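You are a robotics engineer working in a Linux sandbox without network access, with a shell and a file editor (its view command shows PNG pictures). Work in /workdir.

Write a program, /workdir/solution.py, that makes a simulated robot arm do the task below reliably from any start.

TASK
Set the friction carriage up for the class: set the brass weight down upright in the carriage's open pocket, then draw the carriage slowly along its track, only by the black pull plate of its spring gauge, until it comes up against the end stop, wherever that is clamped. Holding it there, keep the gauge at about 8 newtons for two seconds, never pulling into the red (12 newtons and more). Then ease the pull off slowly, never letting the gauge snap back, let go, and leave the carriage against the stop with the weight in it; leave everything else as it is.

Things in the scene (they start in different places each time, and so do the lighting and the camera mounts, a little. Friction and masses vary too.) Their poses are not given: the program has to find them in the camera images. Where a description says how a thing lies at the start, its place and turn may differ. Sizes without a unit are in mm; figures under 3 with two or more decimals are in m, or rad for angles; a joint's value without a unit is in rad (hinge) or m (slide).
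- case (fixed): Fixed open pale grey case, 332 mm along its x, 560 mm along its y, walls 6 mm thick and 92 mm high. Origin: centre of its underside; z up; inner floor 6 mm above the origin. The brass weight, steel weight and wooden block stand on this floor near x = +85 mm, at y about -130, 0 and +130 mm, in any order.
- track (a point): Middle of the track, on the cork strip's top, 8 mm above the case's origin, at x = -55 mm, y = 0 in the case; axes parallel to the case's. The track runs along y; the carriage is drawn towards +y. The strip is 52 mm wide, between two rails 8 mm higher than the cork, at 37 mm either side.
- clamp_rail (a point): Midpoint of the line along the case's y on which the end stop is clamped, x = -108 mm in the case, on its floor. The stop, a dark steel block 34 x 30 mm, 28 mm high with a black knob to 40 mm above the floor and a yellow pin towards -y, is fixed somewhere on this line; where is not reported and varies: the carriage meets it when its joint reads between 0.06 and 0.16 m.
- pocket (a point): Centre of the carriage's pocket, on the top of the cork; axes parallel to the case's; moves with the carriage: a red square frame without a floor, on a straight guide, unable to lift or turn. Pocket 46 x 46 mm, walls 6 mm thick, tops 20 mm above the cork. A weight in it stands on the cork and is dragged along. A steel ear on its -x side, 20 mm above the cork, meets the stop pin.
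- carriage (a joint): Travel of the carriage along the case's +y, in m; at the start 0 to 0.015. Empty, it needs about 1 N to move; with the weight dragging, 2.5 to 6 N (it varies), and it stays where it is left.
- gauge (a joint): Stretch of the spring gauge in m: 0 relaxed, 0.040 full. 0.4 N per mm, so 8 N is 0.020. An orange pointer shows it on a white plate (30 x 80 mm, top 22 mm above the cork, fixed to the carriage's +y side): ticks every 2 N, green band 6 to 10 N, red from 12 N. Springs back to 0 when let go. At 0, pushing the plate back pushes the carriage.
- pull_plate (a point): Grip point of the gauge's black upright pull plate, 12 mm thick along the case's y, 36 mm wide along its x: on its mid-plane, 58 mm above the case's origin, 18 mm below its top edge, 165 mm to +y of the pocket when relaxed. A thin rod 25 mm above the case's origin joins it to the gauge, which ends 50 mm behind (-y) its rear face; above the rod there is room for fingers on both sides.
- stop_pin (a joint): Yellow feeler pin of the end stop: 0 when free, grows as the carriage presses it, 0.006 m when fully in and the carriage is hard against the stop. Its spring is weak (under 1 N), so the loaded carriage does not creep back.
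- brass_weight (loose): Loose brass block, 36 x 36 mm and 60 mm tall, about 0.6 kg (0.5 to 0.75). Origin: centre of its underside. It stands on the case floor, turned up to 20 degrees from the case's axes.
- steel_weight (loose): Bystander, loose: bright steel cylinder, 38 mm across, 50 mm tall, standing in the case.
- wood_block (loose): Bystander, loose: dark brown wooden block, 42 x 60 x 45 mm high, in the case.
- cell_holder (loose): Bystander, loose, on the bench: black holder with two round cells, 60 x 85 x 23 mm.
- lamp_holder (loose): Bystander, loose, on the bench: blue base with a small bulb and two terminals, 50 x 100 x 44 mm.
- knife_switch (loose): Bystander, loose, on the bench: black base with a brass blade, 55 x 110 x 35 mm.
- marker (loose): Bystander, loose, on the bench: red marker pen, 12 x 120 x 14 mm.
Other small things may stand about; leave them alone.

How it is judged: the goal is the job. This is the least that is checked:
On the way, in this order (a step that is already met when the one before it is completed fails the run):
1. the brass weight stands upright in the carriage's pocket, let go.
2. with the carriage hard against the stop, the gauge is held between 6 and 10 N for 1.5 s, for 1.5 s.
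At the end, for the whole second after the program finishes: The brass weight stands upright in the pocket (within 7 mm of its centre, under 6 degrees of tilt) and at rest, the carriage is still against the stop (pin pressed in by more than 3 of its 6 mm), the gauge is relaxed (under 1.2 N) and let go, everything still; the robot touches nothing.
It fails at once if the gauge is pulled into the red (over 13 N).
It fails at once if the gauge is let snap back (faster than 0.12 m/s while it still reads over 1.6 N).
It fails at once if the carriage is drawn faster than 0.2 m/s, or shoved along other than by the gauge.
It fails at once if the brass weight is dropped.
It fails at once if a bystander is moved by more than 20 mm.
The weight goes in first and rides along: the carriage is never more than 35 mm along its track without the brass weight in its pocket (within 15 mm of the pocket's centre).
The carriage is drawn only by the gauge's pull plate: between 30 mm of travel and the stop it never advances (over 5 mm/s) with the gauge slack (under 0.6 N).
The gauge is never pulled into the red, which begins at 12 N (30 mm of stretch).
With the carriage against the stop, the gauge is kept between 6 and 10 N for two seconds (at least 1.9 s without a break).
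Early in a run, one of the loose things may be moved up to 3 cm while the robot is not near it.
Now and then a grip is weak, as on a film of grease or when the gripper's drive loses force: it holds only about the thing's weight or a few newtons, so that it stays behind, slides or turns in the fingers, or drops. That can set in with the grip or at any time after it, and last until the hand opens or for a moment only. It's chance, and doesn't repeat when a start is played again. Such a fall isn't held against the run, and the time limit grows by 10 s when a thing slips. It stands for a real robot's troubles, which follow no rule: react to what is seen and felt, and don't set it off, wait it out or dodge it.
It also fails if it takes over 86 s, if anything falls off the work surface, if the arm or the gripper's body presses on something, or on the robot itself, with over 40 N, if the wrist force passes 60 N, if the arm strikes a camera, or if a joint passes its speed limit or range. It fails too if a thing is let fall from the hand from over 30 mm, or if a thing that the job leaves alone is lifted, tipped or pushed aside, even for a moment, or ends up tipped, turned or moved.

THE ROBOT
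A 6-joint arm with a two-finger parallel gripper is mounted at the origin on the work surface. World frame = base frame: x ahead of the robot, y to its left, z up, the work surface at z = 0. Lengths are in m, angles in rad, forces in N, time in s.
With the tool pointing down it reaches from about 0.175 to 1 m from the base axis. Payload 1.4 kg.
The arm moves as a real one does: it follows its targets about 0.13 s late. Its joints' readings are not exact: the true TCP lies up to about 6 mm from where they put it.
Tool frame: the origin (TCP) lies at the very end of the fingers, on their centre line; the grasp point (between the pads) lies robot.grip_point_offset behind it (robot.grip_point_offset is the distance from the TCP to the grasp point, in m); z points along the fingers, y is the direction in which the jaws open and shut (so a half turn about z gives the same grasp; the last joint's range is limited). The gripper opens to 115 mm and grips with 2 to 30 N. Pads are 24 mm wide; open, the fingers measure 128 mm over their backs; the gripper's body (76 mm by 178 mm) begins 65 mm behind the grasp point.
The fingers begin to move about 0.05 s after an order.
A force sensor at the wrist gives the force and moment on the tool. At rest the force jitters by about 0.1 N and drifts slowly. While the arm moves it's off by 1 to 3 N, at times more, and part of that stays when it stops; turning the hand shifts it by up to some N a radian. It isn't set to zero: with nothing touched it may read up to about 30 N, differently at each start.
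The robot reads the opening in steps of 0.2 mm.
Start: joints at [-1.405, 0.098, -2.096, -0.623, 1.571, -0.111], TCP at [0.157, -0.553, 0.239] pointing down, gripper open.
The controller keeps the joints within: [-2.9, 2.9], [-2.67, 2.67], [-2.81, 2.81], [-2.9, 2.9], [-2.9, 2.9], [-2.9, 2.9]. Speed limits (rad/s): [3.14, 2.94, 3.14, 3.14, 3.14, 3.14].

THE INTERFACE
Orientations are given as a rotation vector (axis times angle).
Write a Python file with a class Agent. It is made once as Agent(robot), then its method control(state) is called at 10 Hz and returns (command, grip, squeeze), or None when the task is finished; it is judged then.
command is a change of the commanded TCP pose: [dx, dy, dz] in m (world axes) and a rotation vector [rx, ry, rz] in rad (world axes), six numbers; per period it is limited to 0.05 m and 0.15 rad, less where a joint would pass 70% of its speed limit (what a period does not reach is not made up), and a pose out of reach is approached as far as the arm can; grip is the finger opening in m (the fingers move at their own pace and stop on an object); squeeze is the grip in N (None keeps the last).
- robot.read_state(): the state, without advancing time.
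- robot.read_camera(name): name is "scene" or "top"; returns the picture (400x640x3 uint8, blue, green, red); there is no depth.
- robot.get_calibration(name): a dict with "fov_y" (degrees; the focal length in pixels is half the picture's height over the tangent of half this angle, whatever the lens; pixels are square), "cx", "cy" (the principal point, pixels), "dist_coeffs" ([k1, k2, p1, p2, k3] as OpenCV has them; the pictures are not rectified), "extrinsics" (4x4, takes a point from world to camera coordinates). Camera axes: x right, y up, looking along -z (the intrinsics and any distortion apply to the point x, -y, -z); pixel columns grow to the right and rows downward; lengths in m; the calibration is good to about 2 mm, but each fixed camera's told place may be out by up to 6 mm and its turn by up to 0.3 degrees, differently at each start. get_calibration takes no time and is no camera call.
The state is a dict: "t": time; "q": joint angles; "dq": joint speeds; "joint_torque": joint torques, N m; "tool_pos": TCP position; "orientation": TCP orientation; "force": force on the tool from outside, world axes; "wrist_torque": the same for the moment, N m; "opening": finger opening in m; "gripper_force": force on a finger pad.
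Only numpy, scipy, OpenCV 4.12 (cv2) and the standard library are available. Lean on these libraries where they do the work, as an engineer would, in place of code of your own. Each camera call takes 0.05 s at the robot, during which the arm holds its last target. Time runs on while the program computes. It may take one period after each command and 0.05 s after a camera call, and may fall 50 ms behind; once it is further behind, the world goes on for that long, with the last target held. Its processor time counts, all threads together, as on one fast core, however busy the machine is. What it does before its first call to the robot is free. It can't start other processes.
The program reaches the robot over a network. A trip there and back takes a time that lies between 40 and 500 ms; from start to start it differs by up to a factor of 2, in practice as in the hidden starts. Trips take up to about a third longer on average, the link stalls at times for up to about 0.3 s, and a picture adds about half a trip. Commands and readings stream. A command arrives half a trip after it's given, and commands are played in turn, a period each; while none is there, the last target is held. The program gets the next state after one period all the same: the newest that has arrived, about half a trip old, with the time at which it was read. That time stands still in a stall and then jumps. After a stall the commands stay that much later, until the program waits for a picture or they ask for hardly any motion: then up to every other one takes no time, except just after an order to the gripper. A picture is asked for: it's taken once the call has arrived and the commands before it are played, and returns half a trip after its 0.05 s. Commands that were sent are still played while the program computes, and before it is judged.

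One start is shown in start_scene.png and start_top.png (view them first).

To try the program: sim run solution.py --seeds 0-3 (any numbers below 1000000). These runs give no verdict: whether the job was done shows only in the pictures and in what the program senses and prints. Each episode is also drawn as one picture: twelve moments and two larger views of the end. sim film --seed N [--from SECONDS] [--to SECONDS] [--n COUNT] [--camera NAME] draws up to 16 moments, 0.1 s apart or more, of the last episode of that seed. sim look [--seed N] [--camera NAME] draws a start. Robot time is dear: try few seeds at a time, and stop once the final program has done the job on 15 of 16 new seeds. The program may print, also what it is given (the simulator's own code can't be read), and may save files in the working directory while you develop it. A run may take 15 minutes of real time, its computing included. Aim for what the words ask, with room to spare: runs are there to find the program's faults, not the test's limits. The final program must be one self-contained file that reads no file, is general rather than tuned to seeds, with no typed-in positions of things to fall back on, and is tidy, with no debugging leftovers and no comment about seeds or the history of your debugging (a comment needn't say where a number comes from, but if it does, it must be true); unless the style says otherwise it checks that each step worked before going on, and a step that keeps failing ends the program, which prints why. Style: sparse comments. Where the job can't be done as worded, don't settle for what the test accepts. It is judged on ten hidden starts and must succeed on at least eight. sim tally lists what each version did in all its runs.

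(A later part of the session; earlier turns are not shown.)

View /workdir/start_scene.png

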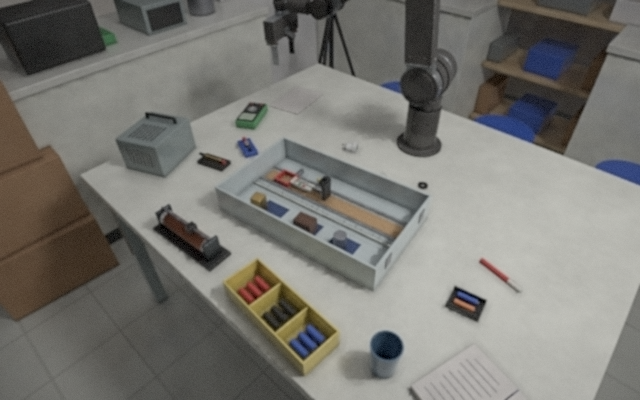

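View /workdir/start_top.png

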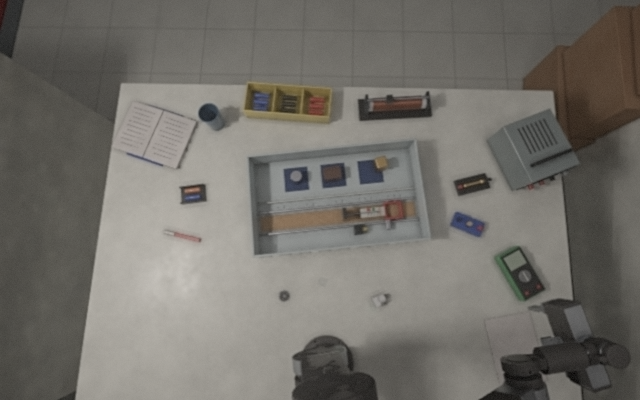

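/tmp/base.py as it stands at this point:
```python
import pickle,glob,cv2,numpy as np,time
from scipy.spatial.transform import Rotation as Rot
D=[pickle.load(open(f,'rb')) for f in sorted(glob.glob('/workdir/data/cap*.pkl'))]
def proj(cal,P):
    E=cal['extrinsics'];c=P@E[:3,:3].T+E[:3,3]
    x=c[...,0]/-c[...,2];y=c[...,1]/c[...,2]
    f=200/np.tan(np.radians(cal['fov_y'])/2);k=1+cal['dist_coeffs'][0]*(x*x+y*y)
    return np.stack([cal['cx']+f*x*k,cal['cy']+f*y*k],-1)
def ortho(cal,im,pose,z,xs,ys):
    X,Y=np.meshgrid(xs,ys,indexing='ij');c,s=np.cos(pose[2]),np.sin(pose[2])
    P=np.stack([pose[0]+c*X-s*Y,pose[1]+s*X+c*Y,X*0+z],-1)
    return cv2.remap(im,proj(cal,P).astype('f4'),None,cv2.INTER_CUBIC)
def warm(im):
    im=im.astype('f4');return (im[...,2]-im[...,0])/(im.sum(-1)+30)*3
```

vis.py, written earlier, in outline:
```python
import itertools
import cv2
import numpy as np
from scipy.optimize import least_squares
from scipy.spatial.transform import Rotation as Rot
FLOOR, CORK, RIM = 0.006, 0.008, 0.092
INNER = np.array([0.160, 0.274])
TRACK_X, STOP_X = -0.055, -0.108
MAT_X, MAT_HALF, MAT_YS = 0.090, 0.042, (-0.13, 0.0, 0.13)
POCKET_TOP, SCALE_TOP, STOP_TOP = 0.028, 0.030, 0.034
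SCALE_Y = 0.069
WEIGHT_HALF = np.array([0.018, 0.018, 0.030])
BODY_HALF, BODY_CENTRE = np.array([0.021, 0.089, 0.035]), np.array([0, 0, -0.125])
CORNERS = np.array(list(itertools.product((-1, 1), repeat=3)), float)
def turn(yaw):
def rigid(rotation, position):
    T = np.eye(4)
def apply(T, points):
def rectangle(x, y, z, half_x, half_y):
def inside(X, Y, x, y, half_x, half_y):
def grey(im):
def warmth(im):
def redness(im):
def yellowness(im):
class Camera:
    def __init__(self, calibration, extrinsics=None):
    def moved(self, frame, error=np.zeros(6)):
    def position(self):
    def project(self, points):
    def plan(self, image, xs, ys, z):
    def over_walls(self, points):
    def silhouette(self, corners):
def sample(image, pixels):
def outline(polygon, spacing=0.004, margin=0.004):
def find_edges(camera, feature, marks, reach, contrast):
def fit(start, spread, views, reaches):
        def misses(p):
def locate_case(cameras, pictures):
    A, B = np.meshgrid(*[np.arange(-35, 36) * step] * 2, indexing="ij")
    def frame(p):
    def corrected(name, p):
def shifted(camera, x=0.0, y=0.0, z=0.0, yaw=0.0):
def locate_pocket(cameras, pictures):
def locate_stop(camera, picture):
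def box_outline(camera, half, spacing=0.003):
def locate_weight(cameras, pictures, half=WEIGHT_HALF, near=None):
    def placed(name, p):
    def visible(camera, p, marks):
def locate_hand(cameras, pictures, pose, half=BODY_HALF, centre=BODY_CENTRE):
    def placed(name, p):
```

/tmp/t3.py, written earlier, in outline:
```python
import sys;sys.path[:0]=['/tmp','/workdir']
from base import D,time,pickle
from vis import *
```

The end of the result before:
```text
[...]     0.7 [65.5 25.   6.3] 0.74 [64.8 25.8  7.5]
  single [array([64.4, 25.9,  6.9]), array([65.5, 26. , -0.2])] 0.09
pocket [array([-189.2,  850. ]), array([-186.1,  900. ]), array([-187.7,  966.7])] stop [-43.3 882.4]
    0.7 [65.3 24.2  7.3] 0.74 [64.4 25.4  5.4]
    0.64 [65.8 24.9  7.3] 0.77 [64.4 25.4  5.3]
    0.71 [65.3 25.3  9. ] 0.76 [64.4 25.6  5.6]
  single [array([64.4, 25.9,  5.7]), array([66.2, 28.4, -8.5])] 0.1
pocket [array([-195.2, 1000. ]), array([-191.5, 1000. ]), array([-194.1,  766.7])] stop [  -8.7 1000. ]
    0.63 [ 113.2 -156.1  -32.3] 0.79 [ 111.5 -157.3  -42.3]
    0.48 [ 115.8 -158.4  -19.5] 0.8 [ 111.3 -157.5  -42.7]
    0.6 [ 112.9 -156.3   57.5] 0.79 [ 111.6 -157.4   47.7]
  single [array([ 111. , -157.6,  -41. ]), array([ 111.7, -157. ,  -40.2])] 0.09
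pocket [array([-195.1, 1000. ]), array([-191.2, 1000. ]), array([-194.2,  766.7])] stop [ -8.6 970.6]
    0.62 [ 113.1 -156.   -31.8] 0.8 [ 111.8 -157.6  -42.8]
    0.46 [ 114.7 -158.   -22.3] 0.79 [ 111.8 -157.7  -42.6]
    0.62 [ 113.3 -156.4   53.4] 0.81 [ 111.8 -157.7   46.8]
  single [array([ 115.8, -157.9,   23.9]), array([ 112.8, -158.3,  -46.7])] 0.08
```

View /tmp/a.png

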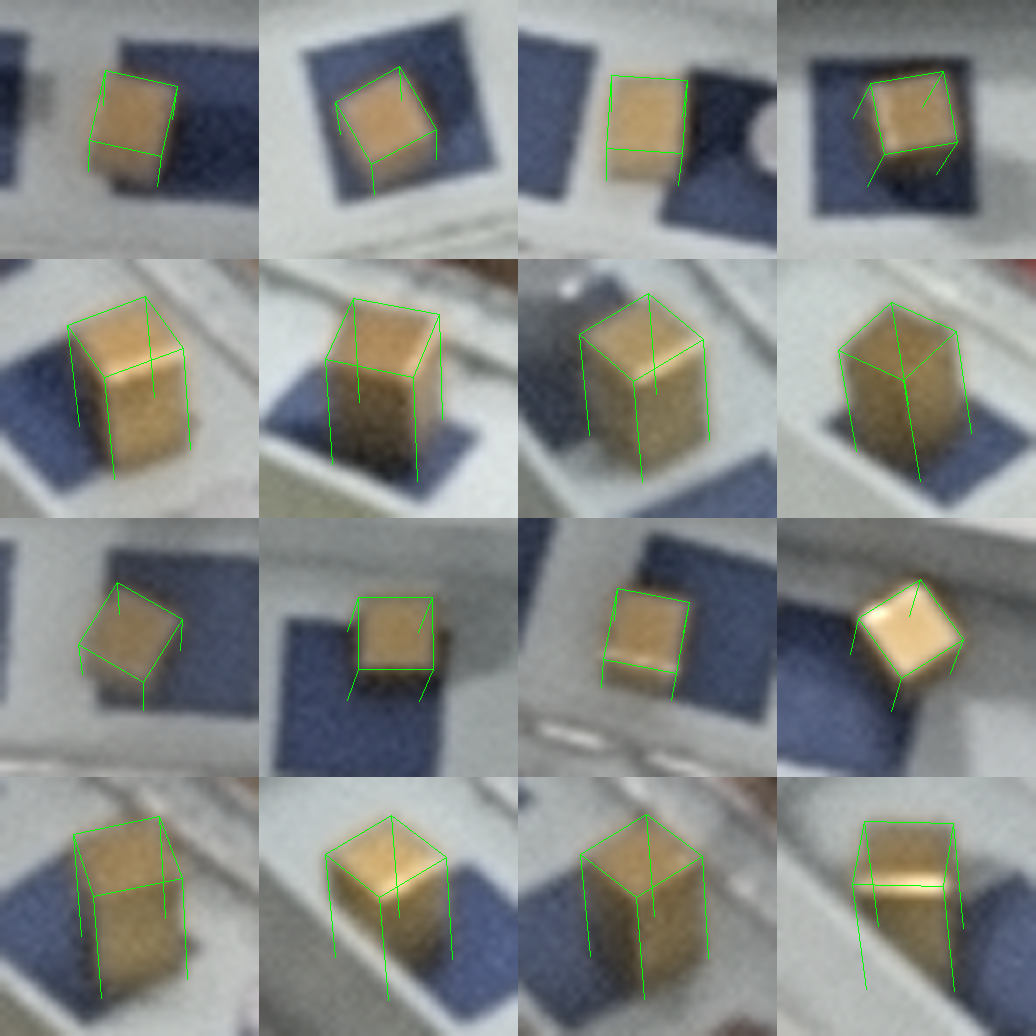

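```bash
cd /workdir; cat > /tmp/t4.py <<'E'
import sys;sys.path[:0]=['/tmp','/workdir']
from base import D,time,pickle
from vis import *
from t3 import tile
np.set_printoptions(precision=1,suppress=True,linewidth=200)
res=pickle.load(open('/tmp/res.pkl','rb'));o=[]
for n in('top','scene'):
    acc=[]
    for d,(T,C) in zip(D,res):
        im=np.mean(d['im'][n],0).astype('f4');y=locate_pocket(C,{'top':np.mean(d['im']['top'],0).astype('f4')})[0]
        acc.append(C[n].plan(im,np.arange(-.01,-.13,-.0002),y+np.arange(.2,-.06,-.0002),.029))
    m=np.clip(np.mean(acc,0)*1.4,0,255).astype('u1')
    if n=='top':
        for yy in np.arange(-40,180,2): 
            j=int((200-yy)*5);print(yy,m[250:290,j].mean(0),m[160:200,j].mean(0),m[420:450,j].mean(0))
    f=lambda x,y:(int((.2-y)/.0002),int((-.01-x)/.0002))
    for y,a,b in((0,.023,.023),(0,.029,.029),(.069,.015,.04),(.165,.018,.006)): cv2.rectangle(m,f(TRACK_X-a,y-b),f(TRACK_X+a,y+b),(0,255,0))
    o.append(m)
cv2.imwrite('/tmp/a.png',np.vstack(o))
d=pickle.load(open('data/exp1.pkl','rb'))
cams={n:Camera(c) for n,c in d['cal'].items()}
T,C,a=locate_case(cams,{n:im.astype('f4') for n,im in d['shots'][0][0].items()});tl=[]
for ims,st in d['shots'][1:]:
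    pics={n:im.astype('f4') for n,im in ims.items()}
    pose=np.linalg.inv(T)@rigid(Rot.from_rotvec(st['orientation']),st['tool_pos'])
    p,a=locate_hand(C,pics,pose);print(p*1e3,a)
    tl.append(np.vstack([tile(pics[n],C[n].moved(pose@rigid(turn(0),BODY_CENTRE)),CORNERS*BODY_HALF,r=45,k=5) for n in C]))
cv2.imwrite('/tmp/b.png',np.vstack([np.hstack(tl[:3]),np.hstack(tl[3:])]))
E
OMP_NUM_THREADS=1 python3 /tmp/t4.py
```

View /tmp/a.png

View /tmp/b.png

```text
-40 [ 86.3 107.7 139.8] [ 87.1 107.  137.4] [158.6 159.3 158.3]
-38 [ 81.8 101.9 136.1] [ 82.1 100.8 133.3] [158.4 159.  158.2]
-36 [ 76.6  95.3 132.5] [ 76.1  93.7 129.2] [158.2 159.  158.4]
-34 [ 71.7  88.6 129.9] [ 70.9  86.9 126.6] [156.7 157.4 157.2]
-32 [ 69.2  84.5 130.2] [ 68.9  83.2 127.6] [154.6 155.2 155.5]
-30 [ 72.   85.8 136.4] [ 71.8  84.5 134.1] [152.7 153.3 154.2]
-28 [ 78.5  90.8 145.6] [ 79.1  90.5 144.2] [151.  151.3 152.9]
-26 [ 84.7  96.  153.9] [ 85.7  96.3 152.9] [149.3 149.5 151.5]
-24 [ 86.1  97.3 155.9] [ 86.1  96.7 154.6] [147.7 147.9 150.5]
-22 [ 82.4  94.2 151.6] [ 80.7  91.6 148.5] [146.2 146.5 149.4]
-20 [ 78.   90.5 145. ] [ 74.   85.6 139.9] [144.6 145.1 148.2]
-18 [ 76.8  90.8 141.6] [ 70.9  83.8 134.7] [144.2 144.5 148. ]
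-16 [ 80.   95.5 141.9] [ 72.6  86.8 133.8] [144.2 144.3 148.3]
-14 [ 84.9 101.9 144.3] [ 76.2  91.7 134.7] [143.9 144.1 148.2]
-12 [ 88.7 107.1 146.2] [ 79.6  96.3 136.1] [144.  144.3 148.6]
-10 [ 91.  110.7 147.4] [ 80.1  97.8 135.2] [144.2 144.4 148.8]
-8 [ 92.3 112.6 147.9] [ 79.8  98.2 134.2] [144.6 144.9 149.3]
-6 [ 93.2 114.1 148.6] [ 80.6  99.4 134.6] [144.7 144.9 149.7]
-4 [ 94.6 115.8 150. ] [ 81.6 100.9 135.5] [143.4 143.6 148.4]
-2 [ 96.5 118.  151.8] [ 83.1 102.3 136.8] [140.5 140.6 145.4]
0 [ 98.2 119.6 153.3] [ 85.  104.3 138.5] [137.  137.  141.9]
2 [ 99.  120.3 153.9] [ 85.5 104.8 138.5] [133.2 133.1 138.2]
4 [ 98.3 119.3 152.7] [ 84.4 103.4 137. ] [128.9 128.9 134.1]
6 [ 95.  115.6 148.8] [ 81.6  99.9 133.6] [124.4 124.2 129.5]
8 [ 90.3 110.3 143.3] [ 77.8  95.7 129.3] [117.2 116.9 122.2]
10 [ 84.7 104.  137.1] [ 73.2  90.5 124. ] [109.1 108.5 114. ]
12 [ 78.2  96.5 130. ] [ 68.3  84.7 118.8] [103.7 103.3 108.8]
14 [ 71.   88.  122.5] [ 62.5  77.8 113.1] [107.3 106.5 112.1]
16 [ 65.3  80.9 116.8] [ 57.1  71.2 108.2] [122.7 121.7 127.3]
18 [ 59.9  73.8 111.6] [ 53.1  65.8 104.4] [142.1 140.8 146.4]
20 [ 56.   68.5 107.9] [ 53.2  64.4 104.5] [155.7 154.2 159.7]
22 [ 57.5  68.  108.3] [ 57.2  66.9 107.8] [164.2 162.9 167.9]
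24 [ 71.7  80.7 120.8] [ 73.5  81.8 122.6] [167.3 165.6 170.5]
26 [ 98.  105.7 144.1] [ 98.1 105.3 144.4] [165.2 163.7 168.2]
28 [133.  139.7 174.8] [132.2 138.6 174.2] [158.  156.9 160.8]
30 [165.5 171.3 202.2] [164.1 169.8 201.2] [149.4 148.5 151.4]
32 [187.2 192.7 218.8] [185.5 190.8 217.7] [141.8 141.3 143.6]
34 [198.8 204.3 225.8] [196.5 201.7 223.9] [137.7 137.2 139.2]
36 [201.2 206.9 224.6] [198.3 204.  222.5] [137.7 137.4 138.7]
38 [198.7 204.7 219.6] [195.5 201.3 217.1] [140.2 140.1 140.7]
40 [191.7 198.  211.2] [189.1 195.2 209.6] [144.6 144.7 145. ]
42 [182.4 188.9 201.2] [180.5 186.9 200.3] [149.4 150.1 149.6]
44 [171.8 178.6 190.3] [172.3 179.1 191.7] [154.6 155.1 154.5]
46 [163.8 170.7 182.2] [169.2 176.  188.3] [158.5 159.1 158.3]
48 [160.8 167.6 178.8] [172.2 179.2 190.7] [161.2 162.  161.2]
50 [163.4 170.2 180.6] [179.1 186.3 196.3] [163.  163.9 163.1]
52 [170.4 176.8 186.3] [187.1 194.1 202.5] [164.8 165.6 164.5]
54 [178.6 184.7 193.1] [192.2 199.5 205.8] [167.8 168.6 167.6]
56 [184.5 190.6 198.1] [194.2 202.  206. ] [169.9 170.7 169.6]
58 [187.4 193.4 199.8] [187.3 196.3 197.9] [170.2 171.  169.8]
60 [187.4 193.4 199. ] [173.6 183.4 183.1] [167.4 168.2 167.2]
62 [188.8 194.5 199.8] [152.4 163.3 161.4] [165.1 165.9 164.9]
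64 [190.  195.6 200.5] [134.5 146.  143.3] [163.1 164.  163. ]
66 [190.5 196.1 200.8] [125.4 137.2 134.7] [162.4 163.2 162. ]
68 [189.4 195.  199.7] [130.9 142.4 141.7] [162.1 163.  161.9]
70 [187.1 192.6 197.3] [147.8 158.7 160.6] [162.5 163.3 162.2]
72 [186.8 192.3 197. ] [164.1 174.1 180. ] [163.8 164.6 163.7]
74 [187.7 193.  198. ] [168.7 177.7 188. ] [164.7 165.6 164.4]
76 [189.3 194.7 199.8] [158.6 166.3 181.8] [165.9 166.7 165.5]
78 [189.7 195.  200.4] [138.6 145.2 165.4] [167.9 168.7 167.6]
80 [188.2 193.3 199.1] [118.8 124.5 148.3] [169.9 170.8 169.6]
82 [188.2 193.2 199.2] [107.6 112.5 138.5] [170.  170.7 169.5]
84 [188.6 193.8 199.8] [109.8 114.4 140.9] [167.2 168.1 166.8]
86 [191.4 196.3 202.3] [125.  129.4 154.7] [165.  165.9 164.5]
88 [195.8 200.8 206.7] [148.9 153.3 176.2] [163.2 163.9 162.7]
90 [199.9 205.1 210.6] [172.4 177.  196.7] [163.7 164.4 163.3]
92 [202.2 207.4 212.8] [189.8 194.7 210.7] [164.7 165.3 164.2]
94 [203.2 208.4 213.6] [198.5 203.3 216.2] [163.3 164.2 163.1]
96 [203.6 208.8 214.1] [202.3 207.2 217.6] [161.2 162.1 160.8]
98 [203.7 209.1 214.3] [203.  208.  216.6] [159.1 159.8 158.8]
100 [204.2 209.8 215.4] [203.6 208.9 216.2] [158.3 159.3 158.1]
102 [205.2 211.1 217.1] [203.9 209.6 216.3] [159.7 160.7 159.5]
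104 [203.9 210.4 217. ] [203.2 209.3 216.2] [161.9 162.9 161.7]
106 [198.3 205.3 213.2] [196.8 203.6 211.1] [163.1 164.1 163.1]
108 [182.  190.  199.2] [181.2 188.5 197.1] [161.5 162.7 161.6]
110 [155.9 164.9 175.7] [155.  163.1 173.1] [157.4 158.8 157.9]
112 [124.2 134.2 146.7] [122.7 131.9 143.4] [152.7 154.4 153.8]
114 [ 98.2 109.3 123.6] [ 94.7 105.1 118.2] [150.8 153.  152.8]
116 [ 84.9  97.1 113.2] [ 77.5  89.  103.5] [148.3 151.1 150.9]
118 [ 82.1  95.2 112.8] [ 74.6  87.  102.8] [146.4 149.8 149.6]
120 [ 84.1  98.1 116.7] [ 75.8  88.9 105.8] [143.4 147.5 147.6]
122 [ 87.  101.8 121.3] [ 78.7  92.3 110.1] [139.3 143.8 144.3]
124 [ 89.2 104.7 124.7] [ 80.2  94.2 112.7] [134.5 139.1 139.8]
126 [ 90.4 106.1 126.8] [ 80.3  94.7 113.6] [128.9 133.5 134.3]
128 [ 91.8 107.6 128.7] [ 80.2  95.  114. ] [125.2 129.9 130.8]
130 [ 92.6 108.5 129.6] [ 81.8  96.7 116. ] [119.5 124.2 124.9]
132 [ 92.4 108.4 129.5] [ 83.4  98.2 117.8] [114.1 118.2 118.9]
134 [ 91.8 107.8 128.8] [ 83.7  98.6 118. ] [107.8 111.7 112.1]
136 [ 90.1 106.  127.2] [ 83.3  98.3 117.7] [101.5 105.  105.3]
138 [ 87.8 103.5 124.5] [ 82.5  97.4 116.8] [ 97.  100.  100.3]
140 [ 84.2  99.7 120.5] [ 81.1  96.  115.5] [92.8 95.5 95.7]
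142 [ 81.2  96.5 116.8] [ 79.8  94.6 114. ] [90.3 92.8 93. ]
144 [ 78.2  93.4 113.4] [ 78.8  93.5 112.7] [86.6 89.  89.4]
146 [ 75.5  90.1 109.6] [ 78.3  92.7 111.6] [83.1 85.7 85.9]
148 [ 72.   86.  104.9] [ 77.9  91.8 110.2] [81.1 83.8 84.3]
150 [ 68.9  82.4 100.3] [ 78.   91.3 108.9] [78.6 81.4 81.9]
152 [66.8 79.5 96.4] [ 78.8  91.2 107.8] [74.7 77.8 78.2]
154 [65.4 77.3 93.3] [ 77.5  88.8 104. ] [69.7 72.5 73.1]
156 [64.7 75.8 90.5] [73.2 83.6 97.2] [67.4 70.3 70.9]
158 [63.7 73.8 87.5] [66.6 75.7 87.8] [68.2 70.8 71.3]
160 [62.4 72.  84.9] [61.2 69.3 80.3] [75.1 77.7 78.2]
162 [61.7 70.9 83.5] [58.4 66.2 76.1] [86.6 89.2 89.6]
164 [61.9 71.2 83.8] [58.2 65.8 75.7] [ 97.4  99.8 100. ]
166 [63.3 73.4 86.6] [60.  67.8 78.2] [105.8 107.9 108. ]
168 [66.3 77.4 91.9] [64.5 73.6 85.2] [108.  109.9 110. ]
170 [ 73.5  86.2 102.5] [72.2 82.8 96.4] [107.3 109.1 109. ]
172 [ 84.1  98.5 117.3] [ 83.5  95.7 111.7] [104.8 106.6 106.2]
174 [ 93.4 109.7 130.6] [ 94.1 108.5 127.2] [102.3 103.9 103.4]
176 [ 99.7 118.  141.2] [101.2 117.9 138.9] [101.3 102.7 102.1]
178 [102.7 122.8 147.8] [104.5 123.1 146.1] [104.  105.  104.5]
[ 1.1 -0.8  6.1] 0.8153846153846154
[1.  1.8 6.4] 0.6692307692307692
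[-4.4  0.5  3.8] 0.7576923076923077
[0.9 0.7 6.2] 0.5461538461538461
[0.3 0.7 7. ] 0.8115384615384615
[ 1.6 -0.2  5.6] 0.7576923076923077
```

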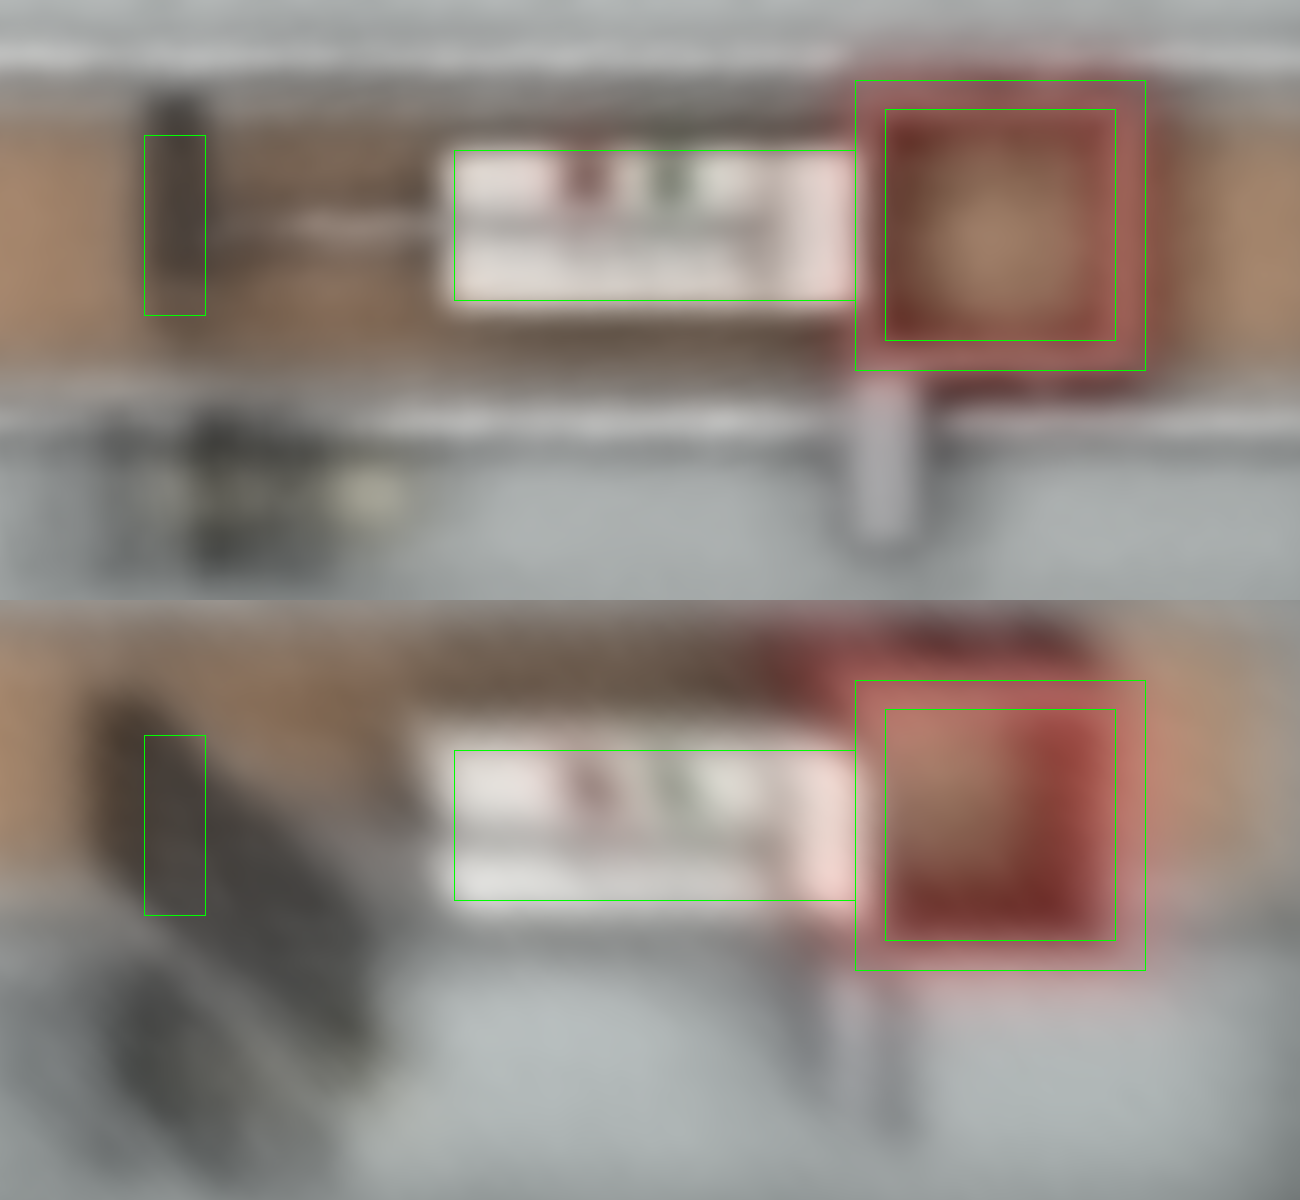

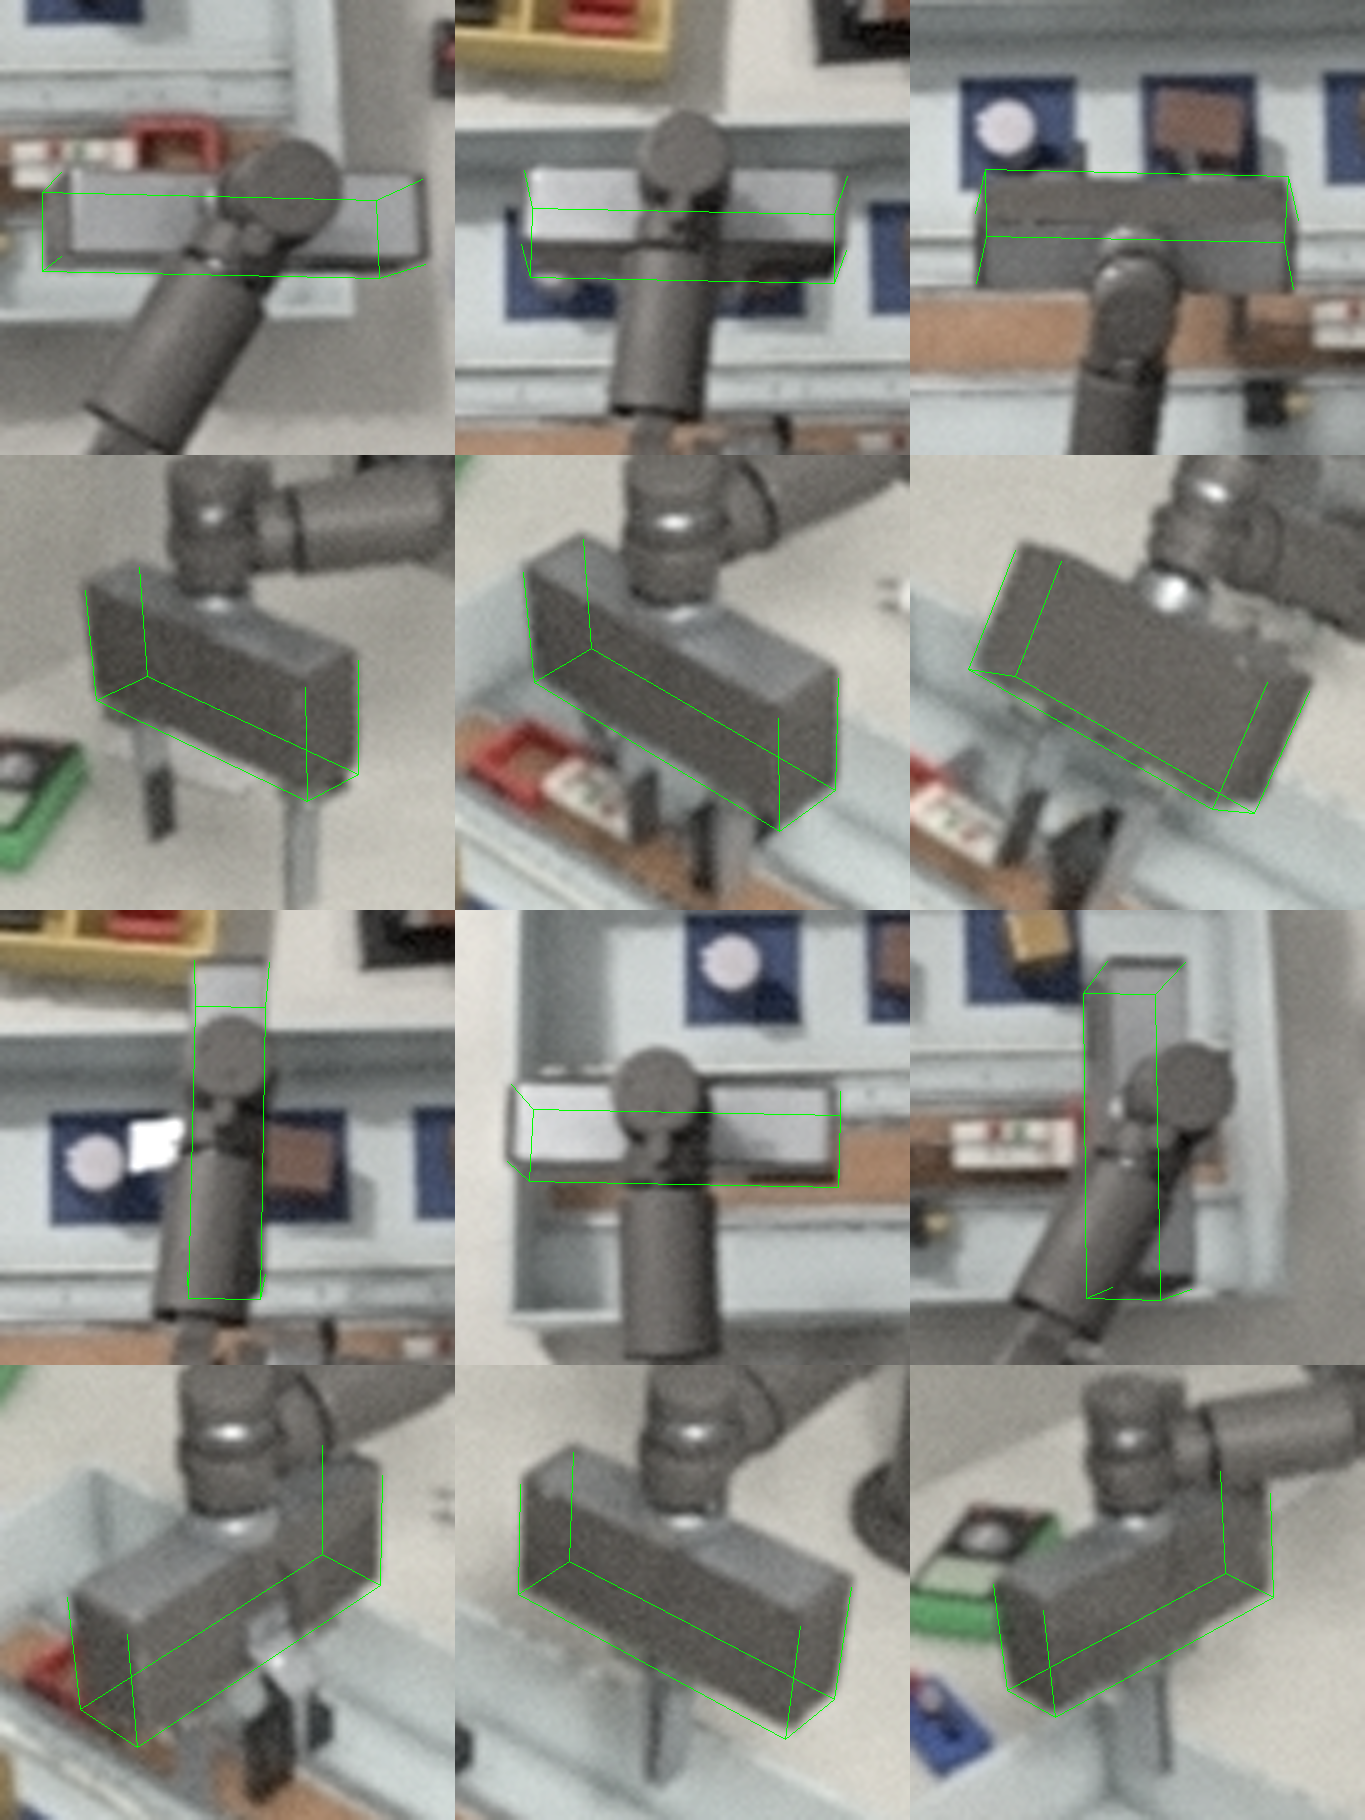

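```bash
cd /workdir; cat > /tmp/t5.py <<'E'
import sys;sys.path[:0]=['/tmp','/workdir']
from base import D,time,pickle
from vis import *
np.set_printoptions(precision=1,suppress=True,linewidth=200)
d=pickle.load(open('data/exp1.pkl','rb'))
cams={n:Camera(c) for n,c in d['cal'].items()}
T,C,a=locate_case(cams,{n:im.astype('f4') for n,im in d['shots'][0][0].items()})
S=[({n:im.astype('f4') for n,im in ims.items()},np.linalg.inv(T)@rigid(Rot.from_rotvec(st['orientation']),st['tool_pos'])) for ims,st in d['shots'][1:]]
def mk(c,p):
    m=box_outline(c,BODY_HALF);return m[abs(m[:,0,1])>.045]
views=[(lambda p,n=n,pose=pose:C[n].moved(rigid(Rot.from_rotvec([0,0,0]),p[:3])@pose@rigid(Rot.from_rotvec(p[9:12]),BODY_CENTRE+p[3:6])@np.diag([*(1+p[6:9]/BODY_HALF),1])),mk,-grey(pics[n]),8) for pics,pose in S for n in C]
p,a=fit(np.r_[0,0,-.003,0,0,-.009,np.zeros(6)],[.02]*9+[.002,.002,.01],views,(4,3,2,2,1.5,1.5));print(p*1e3,a)
half=BODY_HALF+p[6:9];cen=BODY_CENTRE+[0,0,p[5]];print(half*1e3,cen*1e3)
for pics,pose in S:
    q,a=locate_hand(C,pics,pose,half,cen);print(q*1e3,round(a,2),[ (locate_hand(C,pics,rigid(turn(0),e)@pose,half,cen)[0]+e)*1e3 for e in np.array([[8,8,-5],[-8,8,5],[-8,-8,-8],[9,-8,5]])*1e-3])
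E
OMP_NUM_THREADS=1 python3 /tmp/t5.py
```

```text
[ 1.   0.5 -2.3 -0.7  0.2 -8.2 -0.5 -0.3  1.1  4.8  0.1 -8.8] 0.7378205128205129
[20.5 88.7 36.1] [   0.     0.  -133.2]
[ 0.9 -0.7 -2.4] 0.8 [array([ 0.9, -0.7, -2.4]), array([ 0.9, -0.7, -2.4]), array([ 0.9, -0.6, -2.2]), array([ 0.8, -0.7, -2.4])]
[ 0.8  1.6 -2.1] 0.67 [array([ 0.8,  1.6, -2.1]), array([ 0.8,  1.6, -2. ]), array([ 0.8,  1.5, -2. ]), array([ 0.8,  1.5, -2.1])]
[ 0.6  0.2 -3.8] 0.8 [array([ 0.6,  0.2, -3.8]), array([ 0.6,  0.2, -3.8]), array([ 0.6,  0.2, -3.8]), array([ 0.6,  0.2, -3.8])]
[ 0.6  0.3 -2.5] 0.55 [array([ 0.6,  0.3, -2.6]), array([ 0.6,  0.3, -2.6]), array([ 0.6,  0.3, -2.5]), array([ 0.6,  0.3, -2.6])]
[ 0.1  0.6 -1.5] 0.8 [array([ 0.2,  0.6, -1.6]), array([ 0.1,  0.6, -1.6]), array([ 0.1,  0.6, -1.5]), array([ 0.2,  0.6, -1.4])]
[ 1.4 -0.1 -2.1] 0.76 [array([ 1.4, -0. , -2. ]), array([ 1.3,  0. , -1.9]), array([ 1.4, -0. , -1.9]), array([ 1.4,  0. , -2. ])]
```

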